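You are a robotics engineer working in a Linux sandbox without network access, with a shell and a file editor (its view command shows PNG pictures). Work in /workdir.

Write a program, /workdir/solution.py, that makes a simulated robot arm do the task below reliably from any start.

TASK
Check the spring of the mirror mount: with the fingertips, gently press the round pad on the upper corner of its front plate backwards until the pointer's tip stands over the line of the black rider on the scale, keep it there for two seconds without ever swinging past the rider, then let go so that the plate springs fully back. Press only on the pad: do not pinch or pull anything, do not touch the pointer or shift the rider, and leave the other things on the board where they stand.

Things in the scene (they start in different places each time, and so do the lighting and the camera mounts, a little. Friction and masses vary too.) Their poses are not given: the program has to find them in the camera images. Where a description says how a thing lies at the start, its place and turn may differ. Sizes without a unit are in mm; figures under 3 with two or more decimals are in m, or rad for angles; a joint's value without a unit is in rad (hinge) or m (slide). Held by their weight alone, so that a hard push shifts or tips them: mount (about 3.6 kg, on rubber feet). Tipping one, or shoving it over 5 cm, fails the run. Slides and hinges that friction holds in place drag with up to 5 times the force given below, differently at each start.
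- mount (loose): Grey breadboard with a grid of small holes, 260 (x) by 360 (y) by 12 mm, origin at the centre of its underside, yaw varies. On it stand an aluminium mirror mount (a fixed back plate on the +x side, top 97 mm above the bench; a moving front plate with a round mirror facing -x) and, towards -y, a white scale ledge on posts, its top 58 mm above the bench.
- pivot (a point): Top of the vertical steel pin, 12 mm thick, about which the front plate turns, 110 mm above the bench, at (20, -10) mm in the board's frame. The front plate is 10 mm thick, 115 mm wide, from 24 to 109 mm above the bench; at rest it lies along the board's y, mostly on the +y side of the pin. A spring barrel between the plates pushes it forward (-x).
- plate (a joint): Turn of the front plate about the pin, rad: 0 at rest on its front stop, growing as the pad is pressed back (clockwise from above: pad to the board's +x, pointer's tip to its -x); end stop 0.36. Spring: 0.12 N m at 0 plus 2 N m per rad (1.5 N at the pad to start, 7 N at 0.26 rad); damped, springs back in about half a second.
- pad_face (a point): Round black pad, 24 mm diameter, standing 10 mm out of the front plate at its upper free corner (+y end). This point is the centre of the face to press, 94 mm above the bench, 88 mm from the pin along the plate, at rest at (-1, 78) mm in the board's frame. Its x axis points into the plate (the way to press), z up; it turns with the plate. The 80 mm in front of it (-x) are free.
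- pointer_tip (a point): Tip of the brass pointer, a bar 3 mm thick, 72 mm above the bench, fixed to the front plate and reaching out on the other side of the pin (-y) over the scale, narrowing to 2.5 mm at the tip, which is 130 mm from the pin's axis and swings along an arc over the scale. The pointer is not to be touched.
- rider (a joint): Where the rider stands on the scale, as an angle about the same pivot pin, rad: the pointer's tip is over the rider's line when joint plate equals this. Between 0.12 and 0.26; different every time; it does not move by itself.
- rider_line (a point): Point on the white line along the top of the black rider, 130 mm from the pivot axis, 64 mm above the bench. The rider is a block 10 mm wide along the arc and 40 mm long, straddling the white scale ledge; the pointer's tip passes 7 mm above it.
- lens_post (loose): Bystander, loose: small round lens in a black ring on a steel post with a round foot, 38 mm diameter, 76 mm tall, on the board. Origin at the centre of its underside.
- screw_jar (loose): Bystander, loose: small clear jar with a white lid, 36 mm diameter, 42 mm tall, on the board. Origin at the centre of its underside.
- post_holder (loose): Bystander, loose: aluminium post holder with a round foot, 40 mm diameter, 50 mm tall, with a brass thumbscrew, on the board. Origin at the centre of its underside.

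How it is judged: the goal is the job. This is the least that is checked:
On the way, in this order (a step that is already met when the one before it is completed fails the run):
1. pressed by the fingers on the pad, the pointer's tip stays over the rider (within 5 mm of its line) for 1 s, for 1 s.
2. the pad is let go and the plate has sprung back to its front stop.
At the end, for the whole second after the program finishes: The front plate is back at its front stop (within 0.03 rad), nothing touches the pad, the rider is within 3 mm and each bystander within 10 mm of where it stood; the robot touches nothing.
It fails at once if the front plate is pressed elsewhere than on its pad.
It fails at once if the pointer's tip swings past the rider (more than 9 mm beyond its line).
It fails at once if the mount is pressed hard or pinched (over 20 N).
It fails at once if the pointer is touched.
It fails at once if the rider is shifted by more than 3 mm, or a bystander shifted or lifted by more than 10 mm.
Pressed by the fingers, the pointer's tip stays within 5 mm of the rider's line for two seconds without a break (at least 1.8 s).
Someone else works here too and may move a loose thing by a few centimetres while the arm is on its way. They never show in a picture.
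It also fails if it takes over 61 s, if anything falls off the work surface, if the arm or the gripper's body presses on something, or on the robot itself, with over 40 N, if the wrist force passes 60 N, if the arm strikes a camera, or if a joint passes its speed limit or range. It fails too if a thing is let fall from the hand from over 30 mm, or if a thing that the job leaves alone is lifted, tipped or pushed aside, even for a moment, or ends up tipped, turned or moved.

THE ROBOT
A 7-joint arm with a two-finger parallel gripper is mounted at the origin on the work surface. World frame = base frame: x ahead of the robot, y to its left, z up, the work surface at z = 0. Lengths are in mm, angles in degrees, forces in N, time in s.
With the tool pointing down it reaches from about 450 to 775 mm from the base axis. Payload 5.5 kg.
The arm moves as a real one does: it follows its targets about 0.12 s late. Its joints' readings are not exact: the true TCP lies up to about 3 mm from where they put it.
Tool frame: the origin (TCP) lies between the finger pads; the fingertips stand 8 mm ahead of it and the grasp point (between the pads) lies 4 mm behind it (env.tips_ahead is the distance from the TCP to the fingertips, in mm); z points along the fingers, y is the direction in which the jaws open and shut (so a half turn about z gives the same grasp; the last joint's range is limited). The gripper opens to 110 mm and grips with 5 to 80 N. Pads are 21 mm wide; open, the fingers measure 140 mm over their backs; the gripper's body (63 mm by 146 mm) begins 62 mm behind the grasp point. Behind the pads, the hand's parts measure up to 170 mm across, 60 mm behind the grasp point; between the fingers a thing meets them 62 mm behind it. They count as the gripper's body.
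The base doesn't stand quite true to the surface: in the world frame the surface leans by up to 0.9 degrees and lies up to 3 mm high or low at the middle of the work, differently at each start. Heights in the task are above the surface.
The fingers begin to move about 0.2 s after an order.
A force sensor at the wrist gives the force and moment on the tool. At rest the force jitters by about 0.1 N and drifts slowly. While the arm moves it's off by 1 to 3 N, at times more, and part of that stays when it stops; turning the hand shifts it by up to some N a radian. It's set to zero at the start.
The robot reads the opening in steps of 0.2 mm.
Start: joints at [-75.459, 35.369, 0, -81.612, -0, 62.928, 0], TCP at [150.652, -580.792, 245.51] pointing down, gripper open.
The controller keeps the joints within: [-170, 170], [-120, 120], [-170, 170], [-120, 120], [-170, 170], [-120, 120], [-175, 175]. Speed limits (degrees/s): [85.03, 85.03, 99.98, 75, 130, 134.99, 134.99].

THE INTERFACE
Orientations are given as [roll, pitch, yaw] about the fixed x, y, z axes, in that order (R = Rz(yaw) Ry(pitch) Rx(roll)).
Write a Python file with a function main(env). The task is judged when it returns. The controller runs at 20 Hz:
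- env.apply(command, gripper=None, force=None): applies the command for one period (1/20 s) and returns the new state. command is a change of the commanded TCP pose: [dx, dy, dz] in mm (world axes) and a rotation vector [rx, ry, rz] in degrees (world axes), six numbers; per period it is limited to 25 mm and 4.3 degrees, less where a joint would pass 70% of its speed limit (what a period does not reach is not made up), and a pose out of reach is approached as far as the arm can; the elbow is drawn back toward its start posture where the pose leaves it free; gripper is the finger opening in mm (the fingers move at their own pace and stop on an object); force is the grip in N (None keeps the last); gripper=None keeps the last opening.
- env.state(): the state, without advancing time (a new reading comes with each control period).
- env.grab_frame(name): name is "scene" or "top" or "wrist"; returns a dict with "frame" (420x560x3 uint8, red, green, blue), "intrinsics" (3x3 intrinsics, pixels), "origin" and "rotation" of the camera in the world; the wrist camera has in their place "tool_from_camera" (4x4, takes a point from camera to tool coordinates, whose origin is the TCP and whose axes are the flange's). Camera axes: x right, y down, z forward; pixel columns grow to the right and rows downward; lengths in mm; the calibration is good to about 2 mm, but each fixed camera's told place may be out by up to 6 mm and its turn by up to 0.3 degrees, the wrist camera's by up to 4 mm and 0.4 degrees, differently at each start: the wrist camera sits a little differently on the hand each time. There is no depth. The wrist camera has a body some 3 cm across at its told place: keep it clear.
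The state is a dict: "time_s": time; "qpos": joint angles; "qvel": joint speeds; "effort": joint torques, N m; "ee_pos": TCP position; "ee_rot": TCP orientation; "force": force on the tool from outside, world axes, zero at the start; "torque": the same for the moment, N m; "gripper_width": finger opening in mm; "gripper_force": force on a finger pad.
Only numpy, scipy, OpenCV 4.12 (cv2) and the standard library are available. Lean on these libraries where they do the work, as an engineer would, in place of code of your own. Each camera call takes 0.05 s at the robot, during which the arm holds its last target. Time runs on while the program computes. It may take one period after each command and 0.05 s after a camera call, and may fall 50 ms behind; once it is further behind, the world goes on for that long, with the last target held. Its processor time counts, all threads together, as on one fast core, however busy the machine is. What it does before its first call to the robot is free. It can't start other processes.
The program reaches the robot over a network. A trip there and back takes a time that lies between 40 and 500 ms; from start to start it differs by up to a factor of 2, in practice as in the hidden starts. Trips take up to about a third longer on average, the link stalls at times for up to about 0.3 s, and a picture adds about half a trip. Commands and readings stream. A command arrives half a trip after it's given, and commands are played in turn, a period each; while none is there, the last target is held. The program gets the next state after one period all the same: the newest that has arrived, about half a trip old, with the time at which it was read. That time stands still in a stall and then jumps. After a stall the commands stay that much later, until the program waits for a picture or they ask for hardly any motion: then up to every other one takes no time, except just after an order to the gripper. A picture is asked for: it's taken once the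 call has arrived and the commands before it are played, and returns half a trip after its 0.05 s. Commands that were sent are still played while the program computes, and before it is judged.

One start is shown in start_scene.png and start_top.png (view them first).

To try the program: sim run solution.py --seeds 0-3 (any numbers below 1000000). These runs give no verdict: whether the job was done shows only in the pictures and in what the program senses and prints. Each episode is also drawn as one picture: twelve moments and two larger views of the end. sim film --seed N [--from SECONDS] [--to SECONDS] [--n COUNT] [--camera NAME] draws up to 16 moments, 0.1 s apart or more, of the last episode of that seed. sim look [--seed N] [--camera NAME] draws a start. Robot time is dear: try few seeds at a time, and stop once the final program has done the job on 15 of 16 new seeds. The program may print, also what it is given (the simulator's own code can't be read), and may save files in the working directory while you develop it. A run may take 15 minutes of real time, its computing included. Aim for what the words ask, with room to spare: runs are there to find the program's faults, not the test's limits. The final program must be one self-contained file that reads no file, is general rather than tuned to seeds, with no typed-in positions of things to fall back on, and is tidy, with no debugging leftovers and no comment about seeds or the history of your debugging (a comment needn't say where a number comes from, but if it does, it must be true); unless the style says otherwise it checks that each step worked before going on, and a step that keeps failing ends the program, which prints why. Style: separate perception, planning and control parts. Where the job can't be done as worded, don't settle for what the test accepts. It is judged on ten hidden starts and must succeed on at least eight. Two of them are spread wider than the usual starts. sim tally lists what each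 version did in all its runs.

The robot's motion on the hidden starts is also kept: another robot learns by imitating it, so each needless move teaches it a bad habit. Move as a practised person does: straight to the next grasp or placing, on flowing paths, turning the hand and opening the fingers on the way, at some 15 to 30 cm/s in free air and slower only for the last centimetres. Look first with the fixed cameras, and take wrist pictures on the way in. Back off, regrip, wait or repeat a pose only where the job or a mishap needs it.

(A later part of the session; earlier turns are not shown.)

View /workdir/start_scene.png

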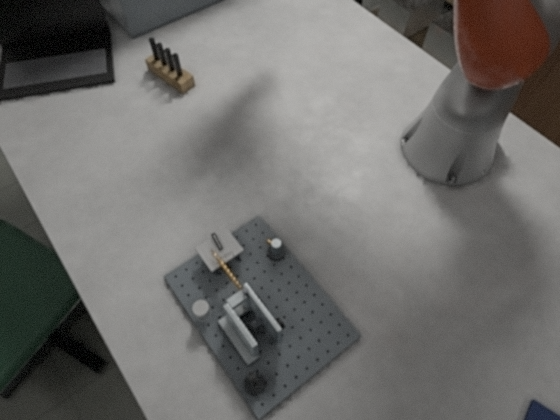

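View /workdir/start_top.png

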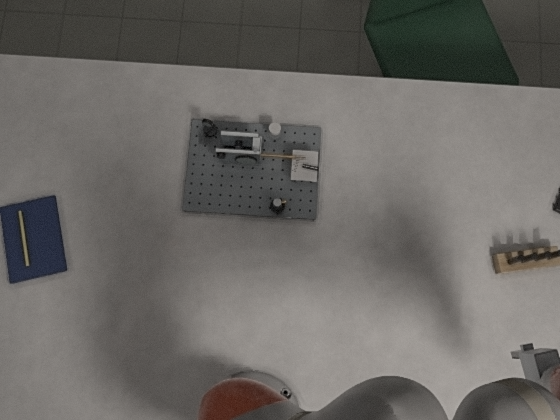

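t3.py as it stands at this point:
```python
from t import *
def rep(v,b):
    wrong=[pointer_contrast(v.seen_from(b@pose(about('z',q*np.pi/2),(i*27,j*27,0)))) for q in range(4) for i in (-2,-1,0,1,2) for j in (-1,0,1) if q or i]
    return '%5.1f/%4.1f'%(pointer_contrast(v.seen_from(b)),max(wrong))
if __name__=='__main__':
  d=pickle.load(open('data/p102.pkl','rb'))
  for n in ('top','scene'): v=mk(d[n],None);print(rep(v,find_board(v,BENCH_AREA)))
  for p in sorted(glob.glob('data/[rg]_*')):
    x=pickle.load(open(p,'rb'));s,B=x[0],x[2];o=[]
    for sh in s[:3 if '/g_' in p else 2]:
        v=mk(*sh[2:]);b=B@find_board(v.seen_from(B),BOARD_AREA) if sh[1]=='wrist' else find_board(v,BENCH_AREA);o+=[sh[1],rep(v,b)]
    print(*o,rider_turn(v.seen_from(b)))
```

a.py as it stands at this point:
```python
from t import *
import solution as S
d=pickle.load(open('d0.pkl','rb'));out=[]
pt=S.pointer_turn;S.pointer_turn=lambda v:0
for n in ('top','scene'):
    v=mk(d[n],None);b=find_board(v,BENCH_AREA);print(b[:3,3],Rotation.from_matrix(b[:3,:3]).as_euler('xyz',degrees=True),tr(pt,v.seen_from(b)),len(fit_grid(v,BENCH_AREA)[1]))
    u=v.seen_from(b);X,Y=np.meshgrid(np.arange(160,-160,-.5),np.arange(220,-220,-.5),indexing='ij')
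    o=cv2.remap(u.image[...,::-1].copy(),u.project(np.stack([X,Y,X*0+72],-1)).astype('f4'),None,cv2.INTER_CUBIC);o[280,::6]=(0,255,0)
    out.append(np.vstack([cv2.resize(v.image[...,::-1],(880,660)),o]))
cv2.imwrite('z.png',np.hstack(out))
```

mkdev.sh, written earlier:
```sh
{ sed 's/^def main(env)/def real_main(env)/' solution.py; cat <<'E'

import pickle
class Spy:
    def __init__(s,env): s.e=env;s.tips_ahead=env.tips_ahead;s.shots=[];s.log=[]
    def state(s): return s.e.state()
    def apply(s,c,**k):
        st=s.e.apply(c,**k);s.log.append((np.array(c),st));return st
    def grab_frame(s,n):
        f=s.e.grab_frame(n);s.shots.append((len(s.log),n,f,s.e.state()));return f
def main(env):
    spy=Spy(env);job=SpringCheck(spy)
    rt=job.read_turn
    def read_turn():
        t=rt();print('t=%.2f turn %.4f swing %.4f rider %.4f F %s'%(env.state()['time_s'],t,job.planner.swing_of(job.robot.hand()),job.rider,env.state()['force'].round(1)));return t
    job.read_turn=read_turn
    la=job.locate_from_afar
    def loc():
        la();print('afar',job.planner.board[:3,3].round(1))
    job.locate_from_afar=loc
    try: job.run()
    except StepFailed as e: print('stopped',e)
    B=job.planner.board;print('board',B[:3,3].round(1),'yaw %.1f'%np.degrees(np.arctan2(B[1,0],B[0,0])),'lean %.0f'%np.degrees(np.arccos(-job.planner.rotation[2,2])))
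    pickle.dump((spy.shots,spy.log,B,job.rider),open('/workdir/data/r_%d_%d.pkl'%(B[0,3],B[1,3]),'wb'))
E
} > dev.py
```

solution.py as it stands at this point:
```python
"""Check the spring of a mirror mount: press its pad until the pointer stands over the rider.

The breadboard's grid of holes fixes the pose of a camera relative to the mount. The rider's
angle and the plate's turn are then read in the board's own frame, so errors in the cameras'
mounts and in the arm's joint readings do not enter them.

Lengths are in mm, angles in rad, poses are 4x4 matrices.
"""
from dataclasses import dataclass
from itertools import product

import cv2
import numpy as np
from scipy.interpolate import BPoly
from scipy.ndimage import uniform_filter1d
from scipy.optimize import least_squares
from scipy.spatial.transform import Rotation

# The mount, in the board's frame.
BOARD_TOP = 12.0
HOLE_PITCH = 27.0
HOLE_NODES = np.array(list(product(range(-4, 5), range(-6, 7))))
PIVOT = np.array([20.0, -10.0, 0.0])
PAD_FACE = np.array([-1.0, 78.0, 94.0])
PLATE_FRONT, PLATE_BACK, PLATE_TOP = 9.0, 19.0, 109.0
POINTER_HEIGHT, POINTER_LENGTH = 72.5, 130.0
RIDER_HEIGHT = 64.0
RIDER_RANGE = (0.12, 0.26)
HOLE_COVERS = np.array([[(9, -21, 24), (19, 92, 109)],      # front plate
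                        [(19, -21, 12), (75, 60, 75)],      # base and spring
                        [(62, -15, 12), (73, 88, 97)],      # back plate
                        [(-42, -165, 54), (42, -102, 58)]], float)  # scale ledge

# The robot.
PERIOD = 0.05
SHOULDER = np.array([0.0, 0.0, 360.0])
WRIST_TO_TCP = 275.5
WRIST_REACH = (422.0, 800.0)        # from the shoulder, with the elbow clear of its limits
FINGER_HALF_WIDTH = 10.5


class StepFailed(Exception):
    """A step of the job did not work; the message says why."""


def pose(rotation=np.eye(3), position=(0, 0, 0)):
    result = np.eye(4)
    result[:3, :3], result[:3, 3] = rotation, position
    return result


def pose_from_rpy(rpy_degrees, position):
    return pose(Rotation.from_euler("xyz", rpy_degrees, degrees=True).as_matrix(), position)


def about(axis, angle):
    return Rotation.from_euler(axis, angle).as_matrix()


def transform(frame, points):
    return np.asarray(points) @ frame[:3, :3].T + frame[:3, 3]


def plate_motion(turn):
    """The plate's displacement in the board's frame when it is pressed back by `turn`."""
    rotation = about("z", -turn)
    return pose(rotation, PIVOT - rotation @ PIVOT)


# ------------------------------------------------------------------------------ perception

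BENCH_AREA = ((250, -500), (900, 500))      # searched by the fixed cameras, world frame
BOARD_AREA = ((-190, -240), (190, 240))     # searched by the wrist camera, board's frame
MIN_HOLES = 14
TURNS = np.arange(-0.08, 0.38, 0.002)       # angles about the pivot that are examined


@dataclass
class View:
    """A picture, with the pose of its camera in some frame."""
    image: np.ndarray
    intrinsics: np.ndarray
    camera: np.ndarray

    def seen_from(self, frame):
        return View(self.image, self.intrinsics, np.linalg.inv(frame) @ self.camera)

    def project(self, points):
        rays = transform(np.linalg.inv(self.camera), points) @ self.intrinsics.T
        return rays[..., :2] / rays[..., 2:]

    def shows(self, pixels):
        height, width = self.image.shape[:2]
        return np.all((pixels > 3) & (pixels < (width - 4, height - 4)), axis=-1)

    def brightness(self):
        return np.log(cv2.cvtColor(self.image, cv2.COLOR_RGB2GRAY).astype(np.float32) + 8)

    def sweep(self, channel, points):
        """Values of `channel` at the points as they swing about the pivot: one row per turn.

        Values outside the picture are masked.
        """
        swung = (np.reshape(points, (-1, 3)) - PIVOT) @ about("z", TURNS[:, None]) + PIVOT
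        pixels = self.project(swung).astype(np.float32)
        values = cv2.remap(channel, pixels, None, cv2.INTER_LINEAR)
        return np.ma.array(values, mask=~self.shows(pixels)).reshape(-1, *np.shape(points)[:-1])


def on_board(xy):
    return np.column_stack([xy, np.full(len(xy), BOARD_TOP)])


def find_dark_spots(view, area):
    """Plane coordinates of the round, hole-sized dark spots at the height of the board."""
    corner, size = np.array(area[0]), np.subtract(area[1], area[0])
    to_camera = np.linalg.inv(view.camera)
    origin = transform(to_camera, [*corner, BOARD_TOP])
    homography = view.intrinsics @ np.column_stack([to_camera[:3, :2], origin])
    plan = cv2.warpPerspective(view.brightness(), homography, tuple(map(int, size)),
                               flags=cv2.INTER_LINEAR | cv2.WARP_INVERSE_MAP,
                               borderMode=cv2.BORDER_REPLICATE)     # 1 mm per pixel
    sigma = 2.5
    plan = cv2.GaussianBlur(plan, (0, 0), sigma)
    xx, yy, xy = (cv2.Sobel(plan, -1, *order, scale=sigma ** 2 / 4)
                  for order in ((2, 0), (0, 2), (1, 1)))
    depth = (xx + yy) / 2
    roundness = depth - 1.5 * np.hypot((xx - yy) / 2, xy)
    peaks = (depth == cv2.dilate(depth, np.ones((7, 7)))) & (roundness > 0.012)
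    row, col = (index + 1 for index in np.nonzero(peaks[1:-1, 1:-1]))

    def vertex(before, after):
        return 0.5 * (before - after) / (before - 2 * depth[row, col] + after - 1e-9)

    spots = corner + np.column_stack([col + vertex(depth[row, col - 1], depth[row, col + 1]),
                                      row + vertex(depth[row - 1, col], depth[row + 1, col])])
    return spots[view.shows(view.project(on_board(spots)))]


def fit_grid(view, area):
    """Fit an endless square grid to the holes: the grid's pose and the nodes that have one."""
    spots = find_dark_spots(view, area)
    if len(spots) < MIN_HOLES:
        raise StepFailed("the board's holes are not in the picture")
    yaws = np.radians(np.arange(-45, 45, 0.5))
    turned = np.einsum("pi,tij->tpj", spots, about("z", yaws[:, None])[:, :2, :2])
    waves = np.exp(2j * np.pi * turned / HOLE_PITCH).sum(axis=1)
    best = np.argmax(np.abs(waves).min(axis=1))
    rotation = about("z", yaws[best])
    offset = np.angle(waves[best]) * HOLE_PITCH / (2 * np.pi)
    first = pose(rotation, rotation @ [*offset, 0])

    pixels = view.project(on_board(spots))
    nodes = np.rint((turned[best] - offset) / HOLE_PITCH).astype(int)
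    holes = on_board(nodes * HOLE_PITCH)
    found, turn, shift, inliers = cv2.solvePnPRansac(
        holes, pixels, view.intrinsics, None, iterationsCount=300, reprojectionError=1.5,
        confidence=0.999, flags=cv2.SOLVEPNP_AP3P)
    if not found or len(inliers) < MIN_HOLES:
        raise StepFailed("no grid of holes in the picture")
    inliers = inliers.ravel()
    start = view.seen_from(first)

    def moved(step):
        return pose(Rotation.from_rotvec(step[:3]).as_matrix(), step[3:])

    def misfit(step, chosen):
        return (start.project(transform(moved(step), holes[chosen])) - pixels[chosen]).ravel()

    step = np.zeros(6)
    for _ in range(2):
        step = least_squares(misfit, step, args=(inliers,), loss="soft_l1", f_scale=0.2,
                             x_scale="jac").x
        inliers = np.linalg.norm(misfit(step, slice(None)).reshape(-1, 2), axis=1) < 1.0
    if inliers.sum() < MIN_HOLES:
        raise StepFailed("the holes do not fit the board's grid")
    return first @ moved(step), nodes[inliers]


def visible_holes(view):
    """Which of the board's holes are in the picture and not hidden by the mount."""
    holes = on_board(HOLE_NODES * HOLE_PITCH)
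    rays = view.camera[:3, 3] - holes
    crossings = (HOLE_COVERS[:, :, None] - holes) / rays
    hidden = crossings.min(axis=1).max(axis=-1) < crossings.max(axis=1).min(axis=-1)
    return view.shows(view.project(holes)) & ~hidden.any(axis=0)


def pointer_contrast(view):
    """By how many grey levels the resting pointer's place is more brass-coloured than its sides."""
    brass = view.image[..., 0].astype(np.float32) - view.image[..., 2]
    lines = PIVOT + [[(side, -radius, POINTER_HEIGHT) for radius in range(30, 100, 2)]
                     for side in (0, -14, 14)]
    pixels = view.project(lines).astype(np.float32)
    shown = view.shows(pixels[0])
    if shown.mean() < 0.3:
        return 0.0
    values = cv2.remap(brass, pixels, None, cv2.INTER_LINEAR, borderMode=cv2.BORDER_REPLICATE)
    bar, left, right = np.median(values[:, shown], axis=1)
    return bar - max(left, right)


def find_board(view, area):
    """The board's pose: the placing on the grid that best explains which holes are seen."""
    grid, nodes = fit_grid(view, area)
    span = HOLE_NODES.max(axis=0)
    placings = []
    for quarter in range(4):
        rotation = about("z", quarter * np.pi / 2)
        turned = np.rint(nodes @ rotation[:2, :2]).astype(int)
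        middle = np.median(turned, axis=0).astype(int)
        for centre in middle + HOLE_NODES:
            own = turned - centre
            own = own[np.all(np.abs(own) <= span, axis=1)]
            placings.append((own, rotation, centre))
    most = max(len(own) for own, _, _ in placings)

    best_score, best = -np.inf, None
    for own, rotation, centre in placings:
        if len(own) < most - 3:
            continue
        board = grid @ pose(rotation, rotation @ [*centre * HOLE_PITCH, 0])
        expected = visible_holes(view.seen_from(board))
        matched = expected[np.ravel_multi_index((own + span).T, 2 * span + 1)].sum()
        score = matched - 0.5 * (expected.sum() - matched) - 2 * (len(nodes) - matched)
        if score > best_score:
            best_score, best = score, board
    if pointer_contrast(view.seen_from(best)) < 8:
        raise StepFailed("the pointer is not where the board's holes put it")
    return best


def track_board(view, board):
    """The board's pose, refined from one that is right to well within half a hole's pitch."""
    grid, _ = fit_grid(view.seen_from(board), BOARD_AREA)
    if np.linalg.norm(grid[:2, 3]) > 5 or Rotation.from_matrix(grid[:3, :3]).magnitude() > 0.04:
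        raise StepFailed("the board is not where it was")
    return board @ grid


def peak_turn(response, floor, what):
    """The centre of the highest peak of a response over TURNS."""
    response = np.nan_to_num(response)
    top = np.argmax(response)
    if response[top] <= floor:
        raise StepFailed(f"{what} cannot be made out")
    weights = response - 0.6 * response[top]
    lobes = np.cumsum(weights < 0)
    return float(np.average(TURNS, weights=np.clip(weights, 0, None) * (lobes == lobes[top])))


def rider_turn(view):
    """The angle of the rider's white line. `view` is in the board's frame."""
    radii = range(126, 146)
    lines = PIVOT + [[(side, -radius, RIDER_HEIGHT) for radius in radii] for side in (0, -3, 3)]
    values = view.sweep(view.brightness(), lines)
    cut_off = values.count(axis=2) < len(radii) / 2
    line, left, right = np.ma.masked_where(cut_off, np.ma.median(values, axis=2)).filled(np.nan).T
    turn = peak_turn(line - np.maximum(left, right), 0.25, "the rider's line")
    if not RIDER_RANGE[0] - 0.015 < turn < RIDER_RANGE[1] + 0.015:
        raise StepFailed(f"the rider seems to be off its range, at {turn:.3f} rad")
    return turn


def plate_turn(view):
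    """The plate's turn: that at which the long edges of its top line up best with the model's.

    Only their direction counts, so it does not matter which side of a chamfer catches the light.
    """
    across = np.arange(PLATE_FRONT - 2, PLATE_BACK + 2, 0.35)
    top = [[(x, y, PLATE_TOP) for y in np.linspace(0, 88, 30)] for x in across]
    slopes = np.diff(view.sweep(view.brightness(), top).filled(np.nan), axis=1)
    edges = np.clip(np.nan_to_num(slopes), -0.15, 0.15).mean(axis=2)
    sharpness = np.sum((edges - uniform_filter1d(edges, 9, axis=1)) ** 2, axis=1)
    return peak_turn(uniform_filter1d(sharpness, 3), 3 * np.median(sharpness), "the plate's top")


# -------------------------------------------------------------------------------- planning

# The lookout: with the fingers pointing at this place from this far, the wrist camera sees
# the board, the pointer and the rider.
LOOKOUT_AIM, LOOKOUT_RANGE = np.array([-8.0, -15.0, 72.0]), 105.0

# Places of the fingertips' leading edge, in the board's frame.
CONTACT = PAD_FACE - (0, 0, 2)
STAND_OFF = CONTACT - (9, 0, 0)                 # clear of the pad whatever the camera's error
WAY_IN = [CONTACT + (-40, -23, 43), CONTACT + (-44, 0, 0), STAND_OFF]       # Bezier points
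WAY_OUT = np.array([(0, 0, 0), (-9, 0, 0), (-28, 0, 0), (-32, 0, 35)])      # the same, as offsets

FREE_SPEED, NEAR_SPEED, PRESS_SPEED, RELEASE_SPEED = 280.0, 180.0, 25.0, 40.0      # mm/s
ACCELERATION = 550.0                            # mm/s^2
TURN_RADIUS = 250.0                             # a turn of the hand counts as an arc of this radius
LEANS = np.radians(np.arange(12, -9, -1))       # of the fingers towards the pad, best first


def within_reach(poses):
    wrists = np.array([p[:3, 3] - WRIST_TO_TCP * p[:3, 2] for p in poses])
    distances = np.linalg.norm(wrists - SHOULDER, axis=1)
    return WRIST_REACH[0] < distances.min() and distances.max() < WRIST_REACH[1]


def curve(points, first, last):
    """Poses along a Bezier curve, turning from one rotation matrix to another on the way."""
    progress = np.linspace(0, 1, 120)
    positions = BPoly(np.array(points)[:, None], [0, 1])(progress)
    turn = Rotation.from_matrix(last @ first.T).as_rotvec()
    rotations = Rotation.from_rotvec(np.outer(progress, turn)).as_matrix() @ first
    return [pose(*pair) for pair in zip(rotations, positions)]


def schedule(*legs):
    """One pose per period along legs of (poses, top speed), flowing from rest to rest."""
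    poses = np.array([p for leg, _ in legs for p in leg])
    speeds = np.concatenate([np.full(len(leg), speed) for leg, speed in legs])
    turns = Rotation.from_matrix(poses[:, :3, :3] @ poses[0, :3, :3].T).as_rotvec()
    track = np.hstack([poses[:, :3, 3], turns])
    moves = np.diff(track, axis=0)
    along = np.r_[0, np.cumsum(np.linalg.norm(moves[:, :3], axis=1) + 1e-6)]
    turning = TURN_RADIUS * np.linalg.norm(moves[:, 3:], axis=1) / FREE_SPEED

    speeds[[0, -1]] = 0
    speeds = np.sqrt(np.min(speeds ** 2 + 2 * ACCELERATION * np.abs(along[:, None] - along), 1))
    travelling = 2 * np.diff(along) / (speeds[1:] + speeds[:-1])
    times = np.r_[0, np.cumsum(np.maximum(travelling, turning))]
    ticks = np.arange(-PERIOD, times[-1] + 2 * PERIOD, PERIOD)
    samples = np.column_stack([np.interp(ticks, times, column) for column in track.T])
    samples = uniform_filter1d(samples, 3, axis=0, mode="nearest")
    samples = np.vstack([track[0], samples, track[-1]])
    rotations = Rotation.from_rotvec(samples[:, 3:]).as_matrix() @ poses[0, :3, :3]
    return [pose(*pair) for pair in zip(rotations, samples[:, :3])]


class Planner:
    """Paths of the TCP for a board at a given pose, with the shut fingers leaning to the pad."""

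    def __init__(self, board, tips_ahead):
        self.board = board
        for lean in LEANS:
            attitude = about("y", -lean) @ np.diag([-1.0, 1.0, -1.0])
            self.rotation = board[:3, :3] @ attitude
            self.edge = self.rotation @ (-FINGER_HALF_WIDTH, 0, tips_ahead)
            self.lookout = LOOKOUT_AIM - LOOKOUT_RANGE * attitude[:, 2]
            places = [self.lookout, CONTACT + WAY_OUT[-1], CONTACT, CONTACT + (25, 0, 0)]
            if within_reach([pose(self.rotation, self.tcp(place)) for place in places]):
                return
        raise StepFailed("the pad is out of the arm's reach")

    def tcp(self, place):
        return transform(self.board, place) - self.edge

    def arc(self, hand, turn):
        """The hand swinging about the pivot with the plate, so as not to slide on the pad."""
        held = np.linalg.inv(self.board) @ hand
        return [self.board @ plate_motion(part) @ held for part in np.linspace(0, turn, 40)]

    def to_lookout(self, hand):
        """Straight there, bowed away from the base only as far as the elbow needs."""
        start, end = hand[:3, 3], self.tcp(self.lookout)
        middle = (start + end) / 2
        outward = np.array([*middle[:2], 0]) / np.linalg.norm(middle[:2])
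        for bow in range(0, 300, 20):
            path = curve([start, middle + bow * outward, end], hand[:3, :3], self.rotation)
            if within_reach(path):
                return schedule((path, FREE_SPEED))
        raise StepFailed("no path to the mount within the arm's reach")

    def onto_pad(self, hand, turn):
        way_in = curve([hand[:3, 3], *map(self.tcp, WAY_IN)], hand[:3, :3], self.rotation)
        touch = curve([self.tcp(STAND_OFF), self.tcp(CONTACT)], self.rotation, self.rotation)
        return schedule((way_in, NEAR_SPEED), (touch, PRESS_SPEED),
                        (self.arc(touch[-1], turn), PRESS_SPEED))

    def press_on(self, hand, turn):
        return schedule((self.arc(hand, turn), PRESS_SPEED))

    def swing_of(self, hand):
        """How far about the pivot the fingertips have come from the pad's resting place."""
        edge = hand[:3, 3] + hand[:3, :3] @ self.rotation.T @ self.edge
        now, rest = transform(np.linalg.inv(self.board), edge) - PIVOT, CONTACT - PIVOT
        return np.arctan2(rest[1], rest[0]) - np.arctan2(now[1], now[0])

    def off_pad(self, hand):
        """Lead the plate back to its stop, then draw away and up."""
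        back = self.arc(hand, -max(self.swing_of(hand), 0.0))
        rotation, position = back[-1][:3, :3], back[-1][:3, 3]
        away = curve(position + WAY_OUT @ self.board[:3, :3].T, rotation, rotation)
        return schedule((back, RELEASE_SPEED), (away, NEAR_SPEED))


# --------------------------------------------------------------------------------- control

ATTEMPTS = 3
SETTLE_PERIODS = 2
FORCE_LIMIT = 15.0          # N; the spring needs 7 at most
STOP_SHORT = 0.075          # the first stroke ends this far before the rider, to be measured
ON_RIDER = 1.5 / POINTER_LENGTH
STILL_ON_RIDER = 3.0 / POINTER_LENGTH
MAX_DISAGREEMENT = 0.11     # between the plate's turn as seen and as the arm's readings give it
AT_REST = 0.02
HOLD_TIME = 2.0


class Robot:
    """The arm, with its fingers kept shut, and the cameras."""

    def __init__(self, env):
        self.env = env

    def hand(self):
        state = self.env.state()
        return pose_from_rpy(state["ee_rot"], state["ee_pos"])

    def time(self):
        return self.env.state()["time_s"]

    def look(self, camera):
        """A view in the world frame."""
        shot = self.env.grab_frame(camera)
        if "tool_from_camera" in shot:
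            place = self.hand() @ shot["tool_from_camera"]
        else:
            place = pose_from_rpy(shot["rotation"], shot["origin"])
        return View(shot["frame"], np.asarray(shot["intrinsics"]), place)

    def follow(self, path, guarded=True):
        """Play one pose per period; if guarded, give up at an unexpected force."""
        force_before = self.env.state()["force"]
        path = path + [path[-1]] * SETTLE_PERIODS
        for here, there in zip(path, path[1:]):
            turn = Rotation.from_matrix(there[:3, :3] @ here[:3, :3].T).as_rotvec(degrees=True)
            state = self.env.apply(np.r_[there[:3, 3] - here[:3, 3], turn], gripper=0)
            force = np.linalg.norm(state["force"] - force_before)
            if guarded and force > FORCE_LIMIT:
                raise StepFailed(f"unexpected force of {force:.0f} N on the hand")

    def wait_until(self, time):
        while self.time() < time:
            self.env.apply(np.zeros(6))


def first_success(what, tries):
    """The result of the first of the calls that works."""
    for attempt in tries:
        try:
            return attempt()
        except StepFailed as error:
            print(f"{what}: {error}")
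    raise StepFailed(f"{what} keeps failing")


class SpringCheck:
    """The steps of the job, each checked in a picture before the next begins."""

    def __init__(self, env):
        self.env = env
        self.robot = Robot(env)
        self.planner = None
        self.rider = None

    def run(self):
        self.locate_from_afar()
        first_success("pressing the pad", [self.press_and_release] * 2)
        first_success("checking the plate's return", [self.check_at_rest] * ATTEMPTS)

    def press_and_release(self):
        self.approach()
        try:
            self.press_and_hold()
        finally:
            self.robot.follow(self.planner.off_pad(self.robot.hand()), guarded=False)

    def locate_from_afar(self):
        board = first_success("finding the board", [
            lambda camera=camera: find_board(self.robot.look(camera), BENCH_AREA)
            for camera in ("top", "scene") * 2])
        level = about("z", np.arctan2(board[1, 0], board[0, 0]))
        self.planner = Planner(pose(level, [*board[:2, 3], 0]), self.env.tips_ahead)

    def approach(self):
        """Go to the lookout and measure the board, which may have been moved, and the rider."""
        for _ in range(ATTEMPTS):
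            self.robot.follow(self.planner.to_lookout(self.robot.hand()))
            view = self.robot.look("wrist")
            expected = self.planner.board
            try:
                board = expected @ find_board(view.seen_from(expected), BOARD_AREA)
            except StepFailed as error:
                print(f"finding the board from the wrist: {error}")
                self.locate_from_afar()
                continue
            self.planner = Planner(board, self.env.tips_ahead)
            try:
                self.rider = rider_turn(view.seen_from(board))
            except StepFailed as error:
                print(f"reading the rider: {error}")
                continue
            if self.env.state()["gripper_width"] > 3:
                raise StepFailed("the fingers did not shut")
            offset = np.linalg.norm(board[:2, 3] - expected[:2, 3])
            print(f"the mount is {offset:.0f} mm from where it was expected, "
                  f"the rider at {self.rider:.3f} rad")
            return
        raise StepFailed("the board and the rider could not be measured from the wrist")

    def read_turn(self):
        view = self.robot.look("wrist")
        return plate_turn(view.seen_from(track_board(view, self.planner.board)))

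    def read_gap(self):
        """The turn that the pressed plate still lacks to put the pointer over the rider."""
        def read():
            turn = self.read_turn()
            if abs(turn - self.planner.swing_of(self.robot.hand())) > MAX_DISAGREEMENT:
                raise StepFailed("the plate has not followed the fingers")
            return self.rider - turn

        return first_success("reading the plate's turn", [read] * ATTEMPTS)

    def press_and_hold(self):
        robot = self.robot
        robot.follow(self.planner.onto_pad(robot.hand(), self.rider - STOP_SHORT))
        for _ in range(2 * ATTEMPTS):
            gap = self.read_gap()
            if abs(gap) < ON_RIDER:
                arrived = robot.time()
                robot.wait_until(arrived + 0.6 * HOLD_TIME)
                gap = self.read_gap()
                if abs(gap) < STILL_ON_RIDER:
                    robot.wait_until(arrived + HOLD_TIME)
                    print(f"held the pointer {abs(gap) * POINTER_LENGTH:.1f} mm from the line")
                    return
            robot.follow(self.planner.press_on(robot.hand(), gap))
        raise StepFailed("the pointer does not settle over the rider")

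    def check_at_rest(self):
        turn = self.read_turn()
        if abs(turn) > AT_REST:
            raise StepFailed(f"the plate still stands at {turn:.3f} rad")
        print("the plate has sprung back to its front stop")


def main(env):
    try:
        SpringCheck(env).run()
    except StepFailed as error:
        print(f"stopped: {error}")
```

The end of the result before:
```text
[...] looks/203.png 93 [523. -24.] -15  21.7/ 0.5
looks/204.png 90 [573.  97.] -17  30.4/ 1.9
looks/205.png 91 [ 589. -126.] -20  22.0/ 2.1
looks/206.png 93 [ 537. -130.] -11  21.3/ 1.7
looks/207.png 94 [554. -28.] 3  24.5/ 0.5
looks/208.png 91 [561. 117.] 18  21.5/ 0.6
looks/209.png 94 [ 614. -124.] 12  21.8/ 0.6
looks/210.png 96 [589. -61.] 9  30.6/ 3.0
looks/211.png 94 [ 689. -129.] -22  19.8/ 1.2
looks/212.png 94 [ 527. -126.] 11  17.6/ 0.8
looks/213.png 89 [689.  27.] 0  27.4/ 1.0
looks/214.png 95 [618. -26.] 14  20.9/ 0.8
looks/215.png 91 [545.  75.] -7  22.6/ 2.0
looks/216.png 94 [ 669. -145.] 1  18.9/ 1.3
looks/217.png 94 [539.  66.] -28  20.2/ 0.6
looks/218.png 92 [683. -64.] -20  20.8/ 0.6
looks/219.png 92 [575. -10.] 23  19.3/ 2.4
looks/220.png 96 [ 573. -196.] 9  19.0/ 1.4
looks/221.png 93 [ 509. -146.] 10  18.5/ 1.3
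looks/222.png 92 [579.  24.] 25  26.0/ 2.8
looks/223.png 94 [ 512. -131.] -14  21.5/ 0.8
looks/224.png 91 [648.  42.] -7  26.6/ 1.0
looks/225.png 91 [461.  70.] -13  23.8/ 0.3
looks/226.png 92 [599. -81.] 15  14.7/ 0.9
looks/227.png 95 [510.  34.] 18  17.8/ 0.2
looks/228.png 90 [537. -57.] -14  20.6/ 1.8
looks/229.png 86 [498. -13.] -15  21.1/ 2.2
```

```bash
cd /workdir; sed -i 's/BENCH_AREA = ((250, -500), (900, 500))/BENCH_AREA = ((250, -520), (950, 520))/' solution.py; python3 t3.py | wc -l; sim run solution.py --seeds 102 | grep -v drawn; sim run solution.py --seeds 210-217 | grep -v printed
```

```text
19
seed 102: ran (11.83 s, 0.27 s of it while the program computed)
  peaks (forces smoothed over 0.04 s; joint_speed as a share of its limit): {'wrist_N': 7.57, 'joint_speed': 0.4}
  printed:
    the mount is 7 mm from where it was expected, the rider at 0.204 rad
    held the pointer 0.0 mm from the line
    the plate has sprung back to its front stop
1 run
seed 210: ran (12.06 s)
  peaks (forces smoothed over 0.04 s; joint_speed as a share of its limit): {'wrist_N': 5.78, 'joint_speed': 0.4}
    the mount is 9 mm from where it was expected, the rider at 0.172 rad
    held the pointer 0.2 mm from the line
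    the plate has sprung back to its front stop
seed 211: ran (11.98 s, 0.05 s of it while the program computed)
  peaks (forces smoothed over 0.04 s; joint_speed as a share of its limit): {'wrist_N': 6.97, 'joint_speed': 0.35}
    the mount is 12 mm from where it was expected, the rider at 0.152 rad
    held the pointer 0.0 mm from the line
    the plate has sprung back to its front stop
seed 212: ran (12.08 s)
  peaks (forces smoothed over 0.04 s; joint_speed as a share of its limit): {'wrist_N': 10.48, 'joint_speed': 0.42}
    the mount is 5 mm from where it was expected, the rider at 0.231 rad
    held the pointer 0.6 mm from the line
    the plate has sprung back to its front stop
seed 213: ran (12.55 s, 0.06 s of it while the program computed)
  peaks (forces smoothed over 0.04 s; joint_speed as a share of its limit): {'wrist_N': 6.51, 'joint_speed': 0.39}
    the mount is 13 mm from where it was expected, the rider at 0.192 rad
    held the pointer 0.0 mm from the line
    the plate has sprung back to its front stop
seed 214: ran (12.22 s, 0.05 s of it while the program computed)
  peaks (forces smoothed over 0.04 s; joint_speed as a share of its limit): {'wrist_N': 7.72, 'joint_speed': 0.38}
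    the mount is 8 mm from where it was expected, the rider at 0.165 rad
    held the pointer 0.0 mm from the line
    the plate has sprung back to its front stop
seed 215: ran (12.89 s, 0.06 s of it while the program computed)
  peaks (forces smoothed over 0.04 s; joint_speed as a share of its limit): {'wrist_N': 6.89, 'joint_speed': 0.44}
    the mount is 4 mm from where it was expected, the rider at 0.196 rad
    held the pointer 0.1 mm from the line
    the plate has sprung back to its front stop
seed 216: ran (11.92 s, 0.23 s of it while the program computed)
  peaks (forces smoothed over 0.04 s; joint_speed as a share of its limit): {'wrist_N': 6.89, 'joint_speed': 0.34}
    the mount is 9 mm from where it was expected, the rider at 0.132 rad
    held the pointer 0.0 mm from the line
    the plate has sprung back to its front stop
seed 217: ran (13.19 s)
  peaks (forces smoothed over 0.04 s; joint_speed as a share of its limit): {'wrist_N': 6.72, 'joint_speed': 0.47}
    the mount is 8 mm from where it was expected, the rider at 0.225 rad
    held the pointer 0.1 mm from the line
    the plate has sprung back to its front stop
seed 210 drawn, picture: /workdir/pics/film_36_210.png
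seed 211 drawn, picture: /workdir/pics/film_36_211.png
seed 212 drawn, picture: /workdir/pics/film_36_212.png
seed 213 drawn, picture: /workdir/pics/film_36_213.png
seed 214 drawn, picture: /workdir/pics/film_36_214.png
seed 215 drawn, picture: /workdir/pics/film_36_215.png
seed 216 drawn, picture: /workdir/pics/film_36_216.png
seed 217 drawn, picture: /workdir/pics/film_36_217.png
8 run
```

```bash
cd /workdir; sim run solution.py --seeds 218-225 | grep -v printed; rm -f pics/part_*; for s in $(seq 210 225); do sim film --seed $s --from 8.6 --to 8.7 --n 1 --camera top >/dev/null;  sim film --seed $s --from 8.6 --to 8.7 --n 1 --camera wrist >/dev/null; done; cat > a.py <<'E'
import cv2,glob,numpy as np
out=[]
for s in range(210,226):
    a,b=sorted(glob.glob(f'pics/part_*_{s}.png'),key=lambda f:int(f.split('_')[1]))
    im=cv2.imread(a)[:450,:600];g=im.astype('f4');B,G,R=g.transpose(2,0,1)
    m=(R-B)*((G-B)>.4*(R-B));m[cv2.dilate(((R-G)>40).astype('u1'),np.ones((13,13)))>0]=0
    br=cv2.GaussianBlur(m,(0,0),2)[80:300,200:460];y,x=np.unravel_index(br.argmax(),br.shape);y+=80;x+=200
    t=cv2.resize(im[y-22:y+28,x-25:x+45],(350,250),interpolation=cv2.INTER_CUBIC);cv2.putText(t,str(s),(5,20),0,.7,(0,255,0),2)
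    out.append(np.hstack([t,cv2.imread(b)[150:400,140:320]]))
cv2.imwrite('z.png',np.vstack([np.hstack(out[i:i+4]) for i in range(0,16,4)]))
E
python3 a.py; sim tally solution.py
```

View /workdir/z.png

```text
seed 218: ran (12.24 s)
  peaks (forces smoothed over 0.04 s; joint_speed as a share of its limit): {'wrist_N': 6.55, 'joint_speed': 0.36}
    the mount is 4 mm from where it was expected, the rider at 0.158 rad
    held the pointer 0.1 mm from the line
    the plate has sprung back to its front stop
seed 219: ran (12.7 s, 0.11 s of it while the program computed)
  peaks (forces smoothed over 0.04 s; joint_speed as a share of its limit): {'wrist_N': 7.43, 'joint_speed': 0.43}
    the mount is 8 mm from where it was expected, the rider at 0.166 rad
    held the pointer 0.0 mm from the line
    the plate has sprung back to its front stop
seed 220: ran (11.78 s, 0.11 s of it while the program computed)
  peaks (forces smoothed over 0.04 s; joint_speed as a share of its limit): {'wrist_N': 7.44, 'joint_speed': 0.36}
    the mount is 4 mm from where it was expected, the rider at 0.209 rad
    held the pointer 0.3 mm from the line
    the plate has sprung back to its front stop
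seed 221: ran (10.91 s)
  peaks (forces smoothed over 0.04 s; joint_speed as a share of its limit): {'wrist_N': 7.47, 'joint_speed': 0.41}
    the mount is 9 mm from where it was expected, the rider at 0.128 rad
    held the pointer 0.1 mm from the line
    the plate has sprung back to its front stop
seed 222: ran (11.98 s)
  peaks (forces smoothed over 0.04 s; joint_speed as a share of its limit): {'wrist_N': 6.04, 'joint_speed': 0.44}
    the mount is 6 mm from where it was expected, the rider at 0.141 rad
    held the pointer 0.2 mm from the line
    the plate has sprung back to its front stop
seed 223: ran (12.01 s, 0.23 s of it while the program computed)
  peaks (forces smoothed over 0.04 s; joint_speed as a share of its limit): {'wrist_N': 6.74, 'joint_speed': 0.45}
    the mount is 9 mm from where it was expected, the rider at 0.204 rad
    held the pointer 0.1 mm from the line
    the plate has sprung back to its front stop
seed 224: ran (12.82 s)
  peaks (forces smoothed over 0.04 s; joint_speed as a share of its limit): {'wrist_N': 6.19, 'joint_speed': 0.43}
    the mount is 8 mm from where it was expected, the rider at 0.200 rad
    held the pointer 0.2 mm from the line
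    the plate has sprung back to its front stop
seed 225: ran (13.21 s, 0.12 s of it while the program computed)
  peaks (forces smoothed over 0.04 s; joint_speed as a share of its limit): {'wrist_N': 7.52, 'joint_speed': 0.4}
    the mount is 4 mm from where it was expected, the rider at 0.239 rad
    held the pointer 0.1 mm from the line
    the plate has sprung back to its front stop
seed 218 drawn, picture: /workdir/pics/film_44_218.png
seed 219 drawn, picture: /workdir/pics/film_44_219.png
seed 220 drawn, picture: /workdir/pics/film_44_220.png
seed 221 drawn, picture: /workdir/pics/film_44_221.png
seed 222 drawn, picture: /workdir/pics/film_44_222.png
seed 223 drawn, picture: /workdir/pics/film_44_223.png
seed 224 drawn, picture: /workdir/pics/film_44_224.png
seed 225 drawn, picture: /workdir/pics/film_44_225.png
8 run
version 1, probe.py: 2 runs, on seeds 0,102; peak wrist force 0 N, highest fall 0 mm, largest shift of a thing to be left alone 0 mm
version 2, gather.py: 4 runs, on seeds 0-3; peak wrist force 2 N, highest fall 0 mm, largest shift of a thing to be left alone 0 mm
version 3, dev.py: 4 runs, on seeds 0-3; peak wrist force 7 N, highest fall 0 mm, largest shift of a thing to be left alone 0 mm
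version 4, dev.py: 6 runs, on seeds 4-9; peak wrist force 9 N, highest fall 0 mm, largest shift of a thing to be left alone 0 mm
version 5, f1.py: 1 runs, on seeds 5; peak wrist force 8 N, highest fall 0 mm, largest shift of a thing to be left alone 0 mm
version 6, f2.py: 1 runs, on seeds 8; peak wrist force 7 N, highest fall 0 mm, largest shift of a thing to be left alone 0 mm
version 7, f3.py: 1 runs, on seeds 2; peak wrist force 7 N, highest fall 0 mm, largest shift of a thing to be left alone 0 mm
version 8, solution.py: 8 runs, on seeds 100-107; peak wrist force 10 N, highest fall 0 mm, largest shift of a thing to be left alone 0 mm
version 9, solution.py as it stands: 17 runs, on seeds 102,210-225; peak wrist force 10 N, highest fall 0 mm, largest shift of a thing to be left alone 0 mm
```

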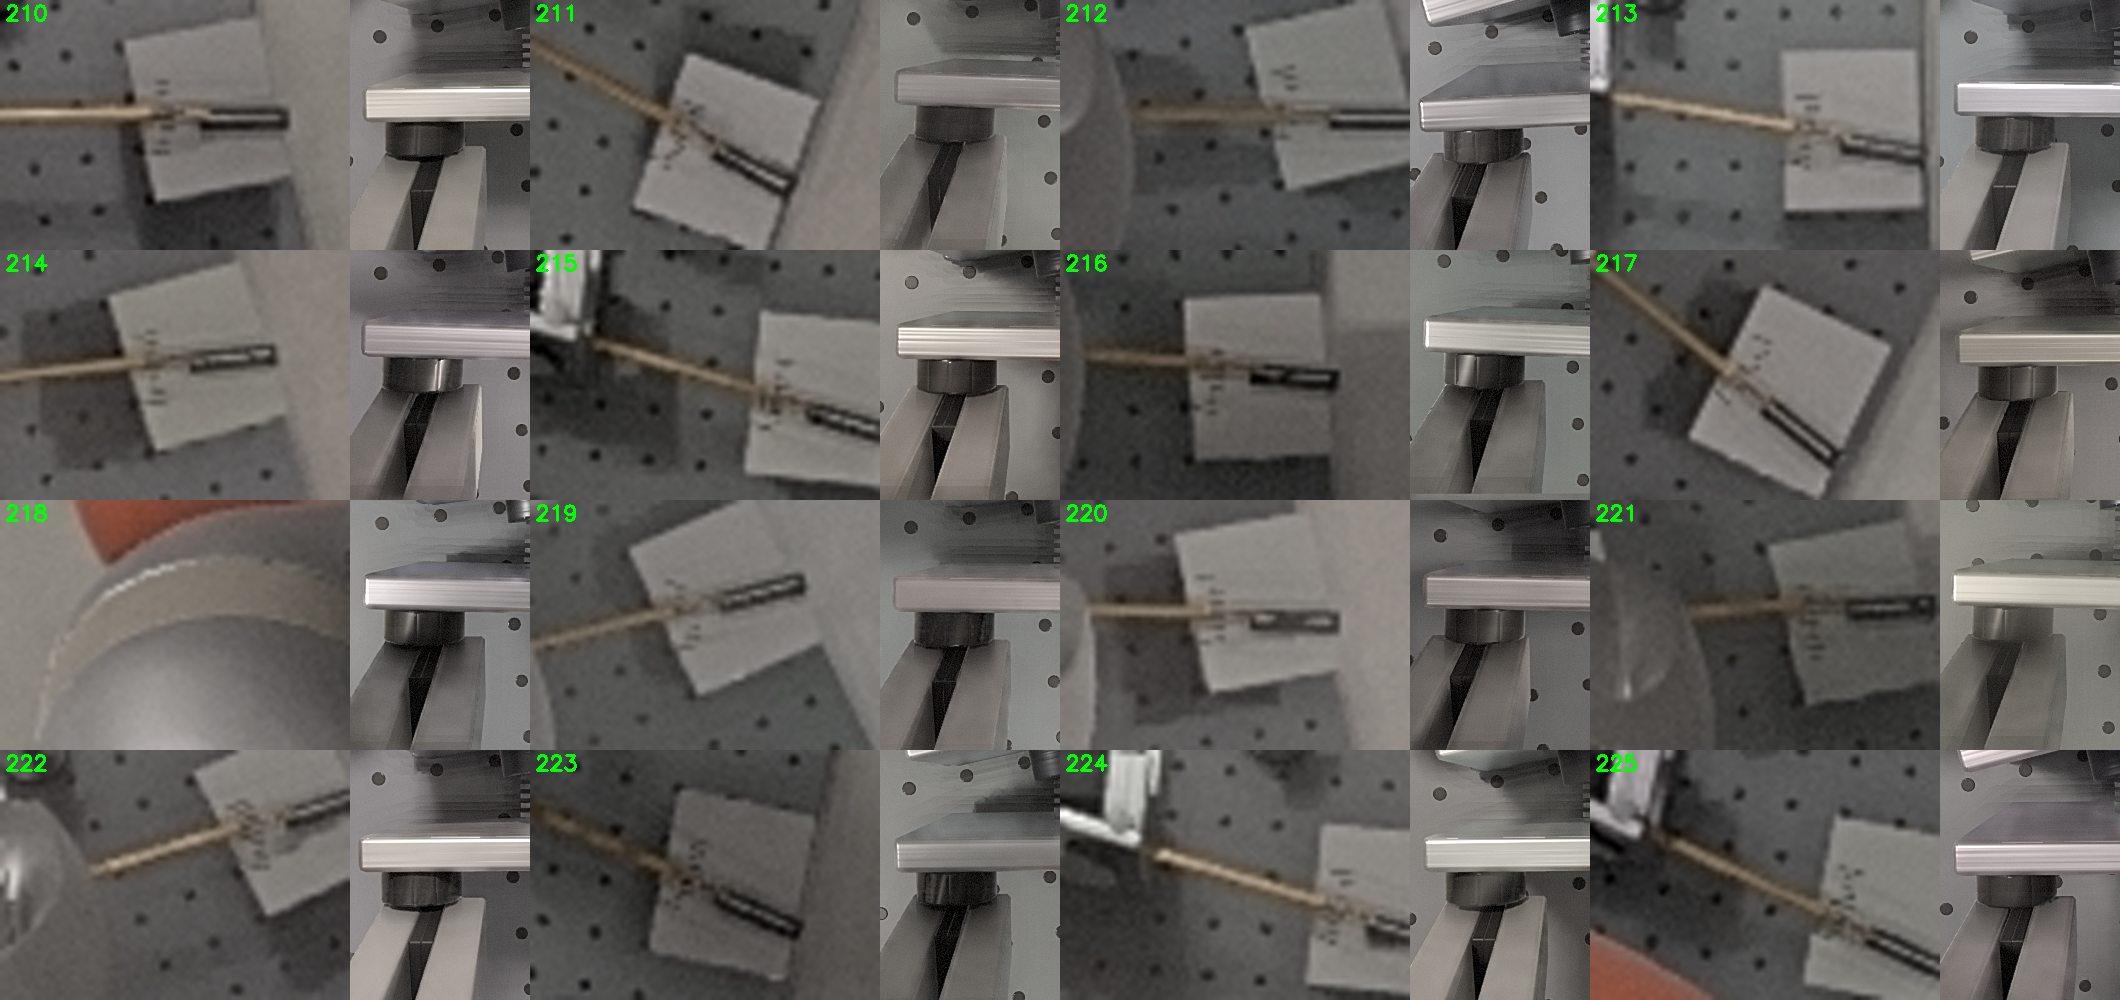

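```bash
cd /workdir; mkdir -p dev; mv a.py t*.py f[123].py dev.py gather.py lib.py probe.py crop.py mkdev.sh d0.pkl data looks z*.png *_m.png dev/; rm -rf __pycache__; sed -n '1,/- planning/p' solution.py; ls
```

```text
"""Check the spring of a mirror mount: press its pad until the pointer stands over the rider.

The breadboard's grid of holes fixes the pose of a camera relative to the mount. The rider's
angle and the plate's turn are then read in the board's own frame, so errors in the cameras'
mounts and in the arm's joint readings do not enter them.

Lengths are in mm, angles in rad, poses are 4x4 matrices.
"""
from dataclasses import dataclass
from itertools import product

import cv2
import numpy as np
from scipy.interpolate import BPoly
from scipy.ndimage import uniform_filter1d
from scipy.optimize import least_squares
from scipy.spatial.transform import Rotation

# The mount, in the board's frame.
BOARD_TOP = 12.0
HOLE_PITCH = 27.0
HOLE_NODES = np.array(list(product(range(-4, 5), range(-6, 7))))
PIVOT = np.array([20.0, -10.0, 0.0])
PAD_FACE = np.array([-1.0, 78.0, 94.0])
PLATE_FRONT, PLATE_BACK, PLATE_TOP = 9.0, 19.0, 109.0
POINTER_HEIGHT, POINTER_LENGTH = 72.5, 130.0
RIDER_HEIGHT = 64.0
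RIDER_RANGE = (0.12, 0.26)
HOLE_COVERS = np.array([[(9, -21, 24), (19, 92, 109)],      # front plate
                        [(19, -21, 12), (75, 60, 75)],      # base and spring
                        [(62, -15, 12), (73, 88, 97)],      # back plate
                        [(-42, -165, 54), (42, -102, 58)]], float)  # scale ledge

# The robot.
PERIOD = 0.05
SHOULDER = np.array([0.0, 0.0, 360.0])
WRIST_TO_TCP = 275.5
WRIST_REACH = (422.0, 800.0)        # from the shoulder, with the elbow clear of its limits
FINGER_HALF_WIDTH = 10.5


class StepFailed(Exception):
    """A step of the job did not work; the message says why."""


def pose(rotation=np.eye(3), position=(0, 0, 0)):
    result = np.eye(4)
    result[:3, :3], result[:3, 3] = rotation, position
    return result


def pose_from_rpy(rpy_degrees, position):
    return pose(Rotation.from_euler("xyz", rpy_degrees, degrees=True).as_matrix(), position)


def about(axis, angle):
    return Rotation.from_euler(axis, angle).as_matrix()


def transform(frame, points):
    return np.asarray(points) @ frame[:3, :3].T + frame[:3, 3]


def plate_motion(turn):
    """The plate's displacement in the board's frame when it is pressed back by `turn`."""
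    rotation = about("z", -turn)
    return pose(rotation, PIVOT - rotation @ PIVOT)


# ------------------------------------------------------------------------------ perception

BENCH_AREA = ((250, -520), (950, 520))      # searched by the fixed cameras, world frame
BOARD_AREA = ((-190, -240), (190, 240))     # searched by the wrist camera, board's frame
MIN_HOLES = 14
TURNS = np.arange(-0.08, 0.38, 0.002)       # angles about the pivot that are examined


@dataclass
class View:
    """A picture, with the pose of its camera in some frame."""
    image: np.ndarray
    intrinsics: np.ndarray
    camera: np.ndarray

    def seen_from(self, frame):
        return View(self.image, self.intrinsics, np.linalg.inv(frame) @ self.camera)

    def project(self, points):
        rays = transform(np.linalg.inv(self.camera), points) @ self.intrinsics.T
        return rays[..., :2] / rays[..., 2:]

    def shows(self, pixels):
        height, width = self.image.shape[:2]
        return np.all((pixels > 3) & (pixels < (width - 4, height - 4)), axis=-1)

    def brightness(self):
        return np.log(cv2.cvtColor(self.image, cv2.COLOR_RGB2GRAY).astype(np.float32) + 8)

    def sweep(self, channel, points):
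        """Values of `channel` at the points as they swing about the pivot: one row per turn.

        Values outside the picture are masked.
        """
        swung = (np.reshape(points, (-1, 3)) - PIVOT) @ about("z", TURNS[:, None]) + PIVOT
        pixels = self.project(swung).astype(np.float32)
        values = cv2.remap(channel, pixels, None, cv2.INTER_LINEAR)
        return np.ma.array(values, mask=~self.shows(pixels)).reshape(-1, *np.shape(points)[:-1])


def on_board(xy):
    return np.column_stack([xy, np.full(len(xy), BOARD_TOP)])


def find_dark_spots(view, area):
    """Plane coordinates of the round, hole-sized dark spots at the height of the board."""
    corner, size = np.array(area[0]), np.subtract(area[1], area[0])
    to_camera = np.linalg.inv(view.camera)
    origin = transform(to_camera, [*corner, BOARD_TOP])
    homography = view.intrinsics @ np.column_stack([to_camera[:3, :2], origin])
    plan = cv2.warpPerspective(view.brightness(), homography, tuple(map(int, size)),
                               flags=cv2.INTER_LINEAR | cv2.WARP_INVERSE_MAP,
                               borderMode=cv2.BORDER_REPLICATE)     # 1 mm per pixel
    sigma = 2.5
    plan = cv2.GaussianBlur(plan, (0, 0), sigma)
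    xx, yy, xy = (cv2.Sobel(plan, -1, *order, scale=sigma ** 2 / 4)
                  for order in ((2, 0), (0, 2), (1, 1)))
    depth = (xx + yy) / 2
    roundness = depth - 1.5 * np.hypot((xx - yy) / 2, xy)
    peaks = (depth == cv2.dilate(depth, np.ones((7, 7)))) & (roundness > 0.012)
    row, col = (index + 1 for index in np.nonzero(peaks[1:-1, 1:-1]))

    def vertex(before, after):
        return 0.5 * (before - after) / (before - 2 * depth[row, col] + after - 1e-9)

    spots = corner + np.column_stack([col + vertex(depth[row, col - 1], depth[row, col + 1]),
                                      row + vertex(depth[row - 1, col], depth[row + 1, col])])
    return spots[view.shows(view.project(on_board(spots)))]


def fit_grid(view, area):
    """Fit an endless square grid to the holes: the grid's pose and the nodes that have one."""
    spots = find_dark_spots(view, area)
    if len(spots) < MIN_HOLES:
        raise StepFailed("the board's holes are not in the picture")
    yaws = np.radians(np.arange(-45, 45, 0.5))
    turned = np.einsum("pi,tij->tpj", spots, about("z", yaws[:, None])[:, :2, :2])
    waves = np.exp(2j * np.pi * turned / HOLE_PITCH).sum(axis=1)
    best = np.argmax(np.abs(waves).min(axis=1))
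    rotation = about("z", yaws[best])
    offset = np.angle(waves[best]) * HOLE_PITCH / (2 * np.pi)
    first = pose(rotation, rotation @ [*offset, 0])

    pixels = view.project(on_board(spots))
    nodes = np.rint((turned[best] - offset) / HOLE_PITCH).astype(int)
    holes = on_board(nodes * HOLE_PITCH)
    found, turn, shift, inliers = cv2.solvePnPRansac(
        holes, pixels, view.intrinsics, None, iterationsCount=300, reprojectionError=1.5,
        confidence=0.999, flags=cv2.SOLVEPNP_AP3P)
    if not found or len(inliers) < MIN_HOLES:
        raise StepFailed("no grid of holes in the picture")
    inliers = inliers.ravel()
    start = view.seen_from(first)

    def moved(step):
        return pose(Rotation.from_rotvec(step[:3]).as_matrix(), step[3:])

    def misfit(step, chosen):
        return (start.project(transform(moved(step), holes[chosen])) - pixels[chosen]).ravel()

    step = np.zeros(6)
    for _ in range(2):
        step = least_squares(misfit, step, args=(inliers,), loss="soft_l1", f_scale=0.2,
                             x_scale="jac").x
        inliers = np.linalg.norm(misfit(step, slice(None)).reshape(-1, 2), axis=1) < 1.0
    if inliers.sum() < MIN_HOLES:
        raise StepFailed("the holes do not fit the board's grid")
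    return first @ moved(step), nodes[inliers]


def visible_holes(view):
    """Which of the board's holes are in the picture and not hidden by the mount."""
    holes = on_board(HOLE_NODES * HOLE_PITCH)
    rays = view.camera[:3, 3] - holes
    crossings = (HOLE_COVERS[:, :, None] - holes) / rays
    hidden = crossings.min(axis=1).max(axis=-1) < crossings.max(axis=1).min(axis=-1)
    return view.shows(view.project(holes)) & ~hidden.any(axis=0)


def pointer_contrast(view):
    """By how many grey levels the resting pointer's place is more brass-coloured than its sides."""
    brass = view.image[..., 0].astype(np.float32) - view.image[..., 2]
    lines = PIVOT + [[(side, -radius, POINTER_HEIGHT) for radius in range(30, 100, 2)]
                     for side in (0, -14, 14)]
    pixels = view.project(lines).astype(np.float32)
    shown = view.shows(pixels[0])
    if shown.mean() < 0.3:
        return 0.0
    values = cv2.remap(brass, pixels, None, cv2.INTER_LINEAR, borderMode=cv2.BORDER_REPLICATE)
    bar, left, right = np.median(values[:, shown], axis=1)
    return bar - max(left, right)


def find_board(view, area):
    """The board's pose: the placing on the grid that best explains which holes are seen."""
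    grid, nodes = fit_grid(view, area)
    span = HOLE_NODES.max(axis=0)
    placings = []
    for quarter in range(4):
        rotation = about("z", quarter * np.pi / 2)
        turned = np.rint(nodes @ rotation[:2, :2]).astype(int)
        middle = np.median(turned, axis=0).astype(int)
        for centre in middle + HOLE_NODES:
            own = turned - centre
            own = own[np.all(np.abs(own) <= span, axis=1)]
            placings.append((own, rotation, centre))
    most = max(len(own) for own, _, _ in placings)

    best_score, best = -np.inf, None
    for own, rotation, centre in placings:
        if len(own) < most - 3:
            continue
        board = grid @ pose(rotation, rotation @ [*centre * HOLE_PITCH, 0])
        expected = visible_holes(view.seen_from(board))
        matched = expected[np.ravel_multi_index((own + span).T, 2 * span + 1)].sum()
        score = matched - 0.5 * (expected.sum() - matched) - 2 * (len(nodes) - matched)
        if score > best_score:
            best_score, best = score, board
    if pointer_contrast(view.seen_from(best)) < 8:
        raise StepFailed("the pointer is not where the board's holes put it")
    return best


def track_board(view, board):
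    """The board's pose, refined from one that is right to well within half a hole's pitch."""
    grid, _ = fit_grid(view.seen_from(board), BOARD_AREA)
    if np.linalg.norm(grid[:2, 3]) > 5 or Rotation.from_matrix(grid[:3, :3]).magnitude() > 0.04:
        raise StepFailed("the board is not where it was")
    return board @ grid


def peak_turn(response, floor, what):
    """The centre of the highest peak of a response over TURNS."""
    response = np.nan_to_num(response)
    top = np.argmax(response)
    if response[top] <= floor:
        raise StepFailed(f"{what} cannot be made out")
    weights = response - 0.6 * response[top]
    lobes = np.cumsum(weights < 0)
    return float(np.average(TURNS, weights=np.clip(weights, 0, None) * (lobes == lobes[top])))


def rider_turn(view):
    """The angle of the rider's white line. `view` is in the board's frame."""
    radii = range(126, 146)
    lines = PIVOT + [[(side, -radius, RIDER_HEIGHT) for radius in radii] for side in (0, -3, 3)]
    values = view.sweep(view.brightness(), lines)
    cut_off = values.count(axis=2) < len(radii) / 2
    line, left, right = np.ma.masked_where(cut_off, np.ma.median(values, axis=2)).filled(np.nan).T
    turn = peak_turn(line - np.maximum(left, right), 0.25, "the rider's line")
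    if not RIDER_RANGE[0] - 0.015 < turn < RIDER_RANGE[1] + 0.015:
        raise StepFailed(f"the rider seems to be off its range, at {turn:.3f} rad")
    return turn


def plate_turn(view):
    """The plate's turn: that at which the long edges of its top line up best with the model's.

    Only their direction counts, so it does not matter which side of a chamfer catches the light.
    """
    across = np.arange(PLATE_FRONT - 2, PLATE_BACK + 2, 0.35)
    top = [[(x, y, PLATE_TOP) for y in np.linspace(0, 88, 30)] for x in across]
    slopes = np.diff(view.sweep(view.brightness(), top).filled(np.nan), axis=1)
    edges = np.clip(np.nan_to_num(slopes), -0.15, 0.15).mean(axis=2)
    sharpness = np.sum((edges - uniform_filter1d(edges, 9, axis=1)) ** 2, axis=1)
    return peak_turn(uniform_filter1d(sharpness, 3), 3 * np.median(sharpness), "the plate's top")


# -------------------------------------------------------------------------------- planning
dev
pics
solution.py
start_scene.png
start_top.png
```

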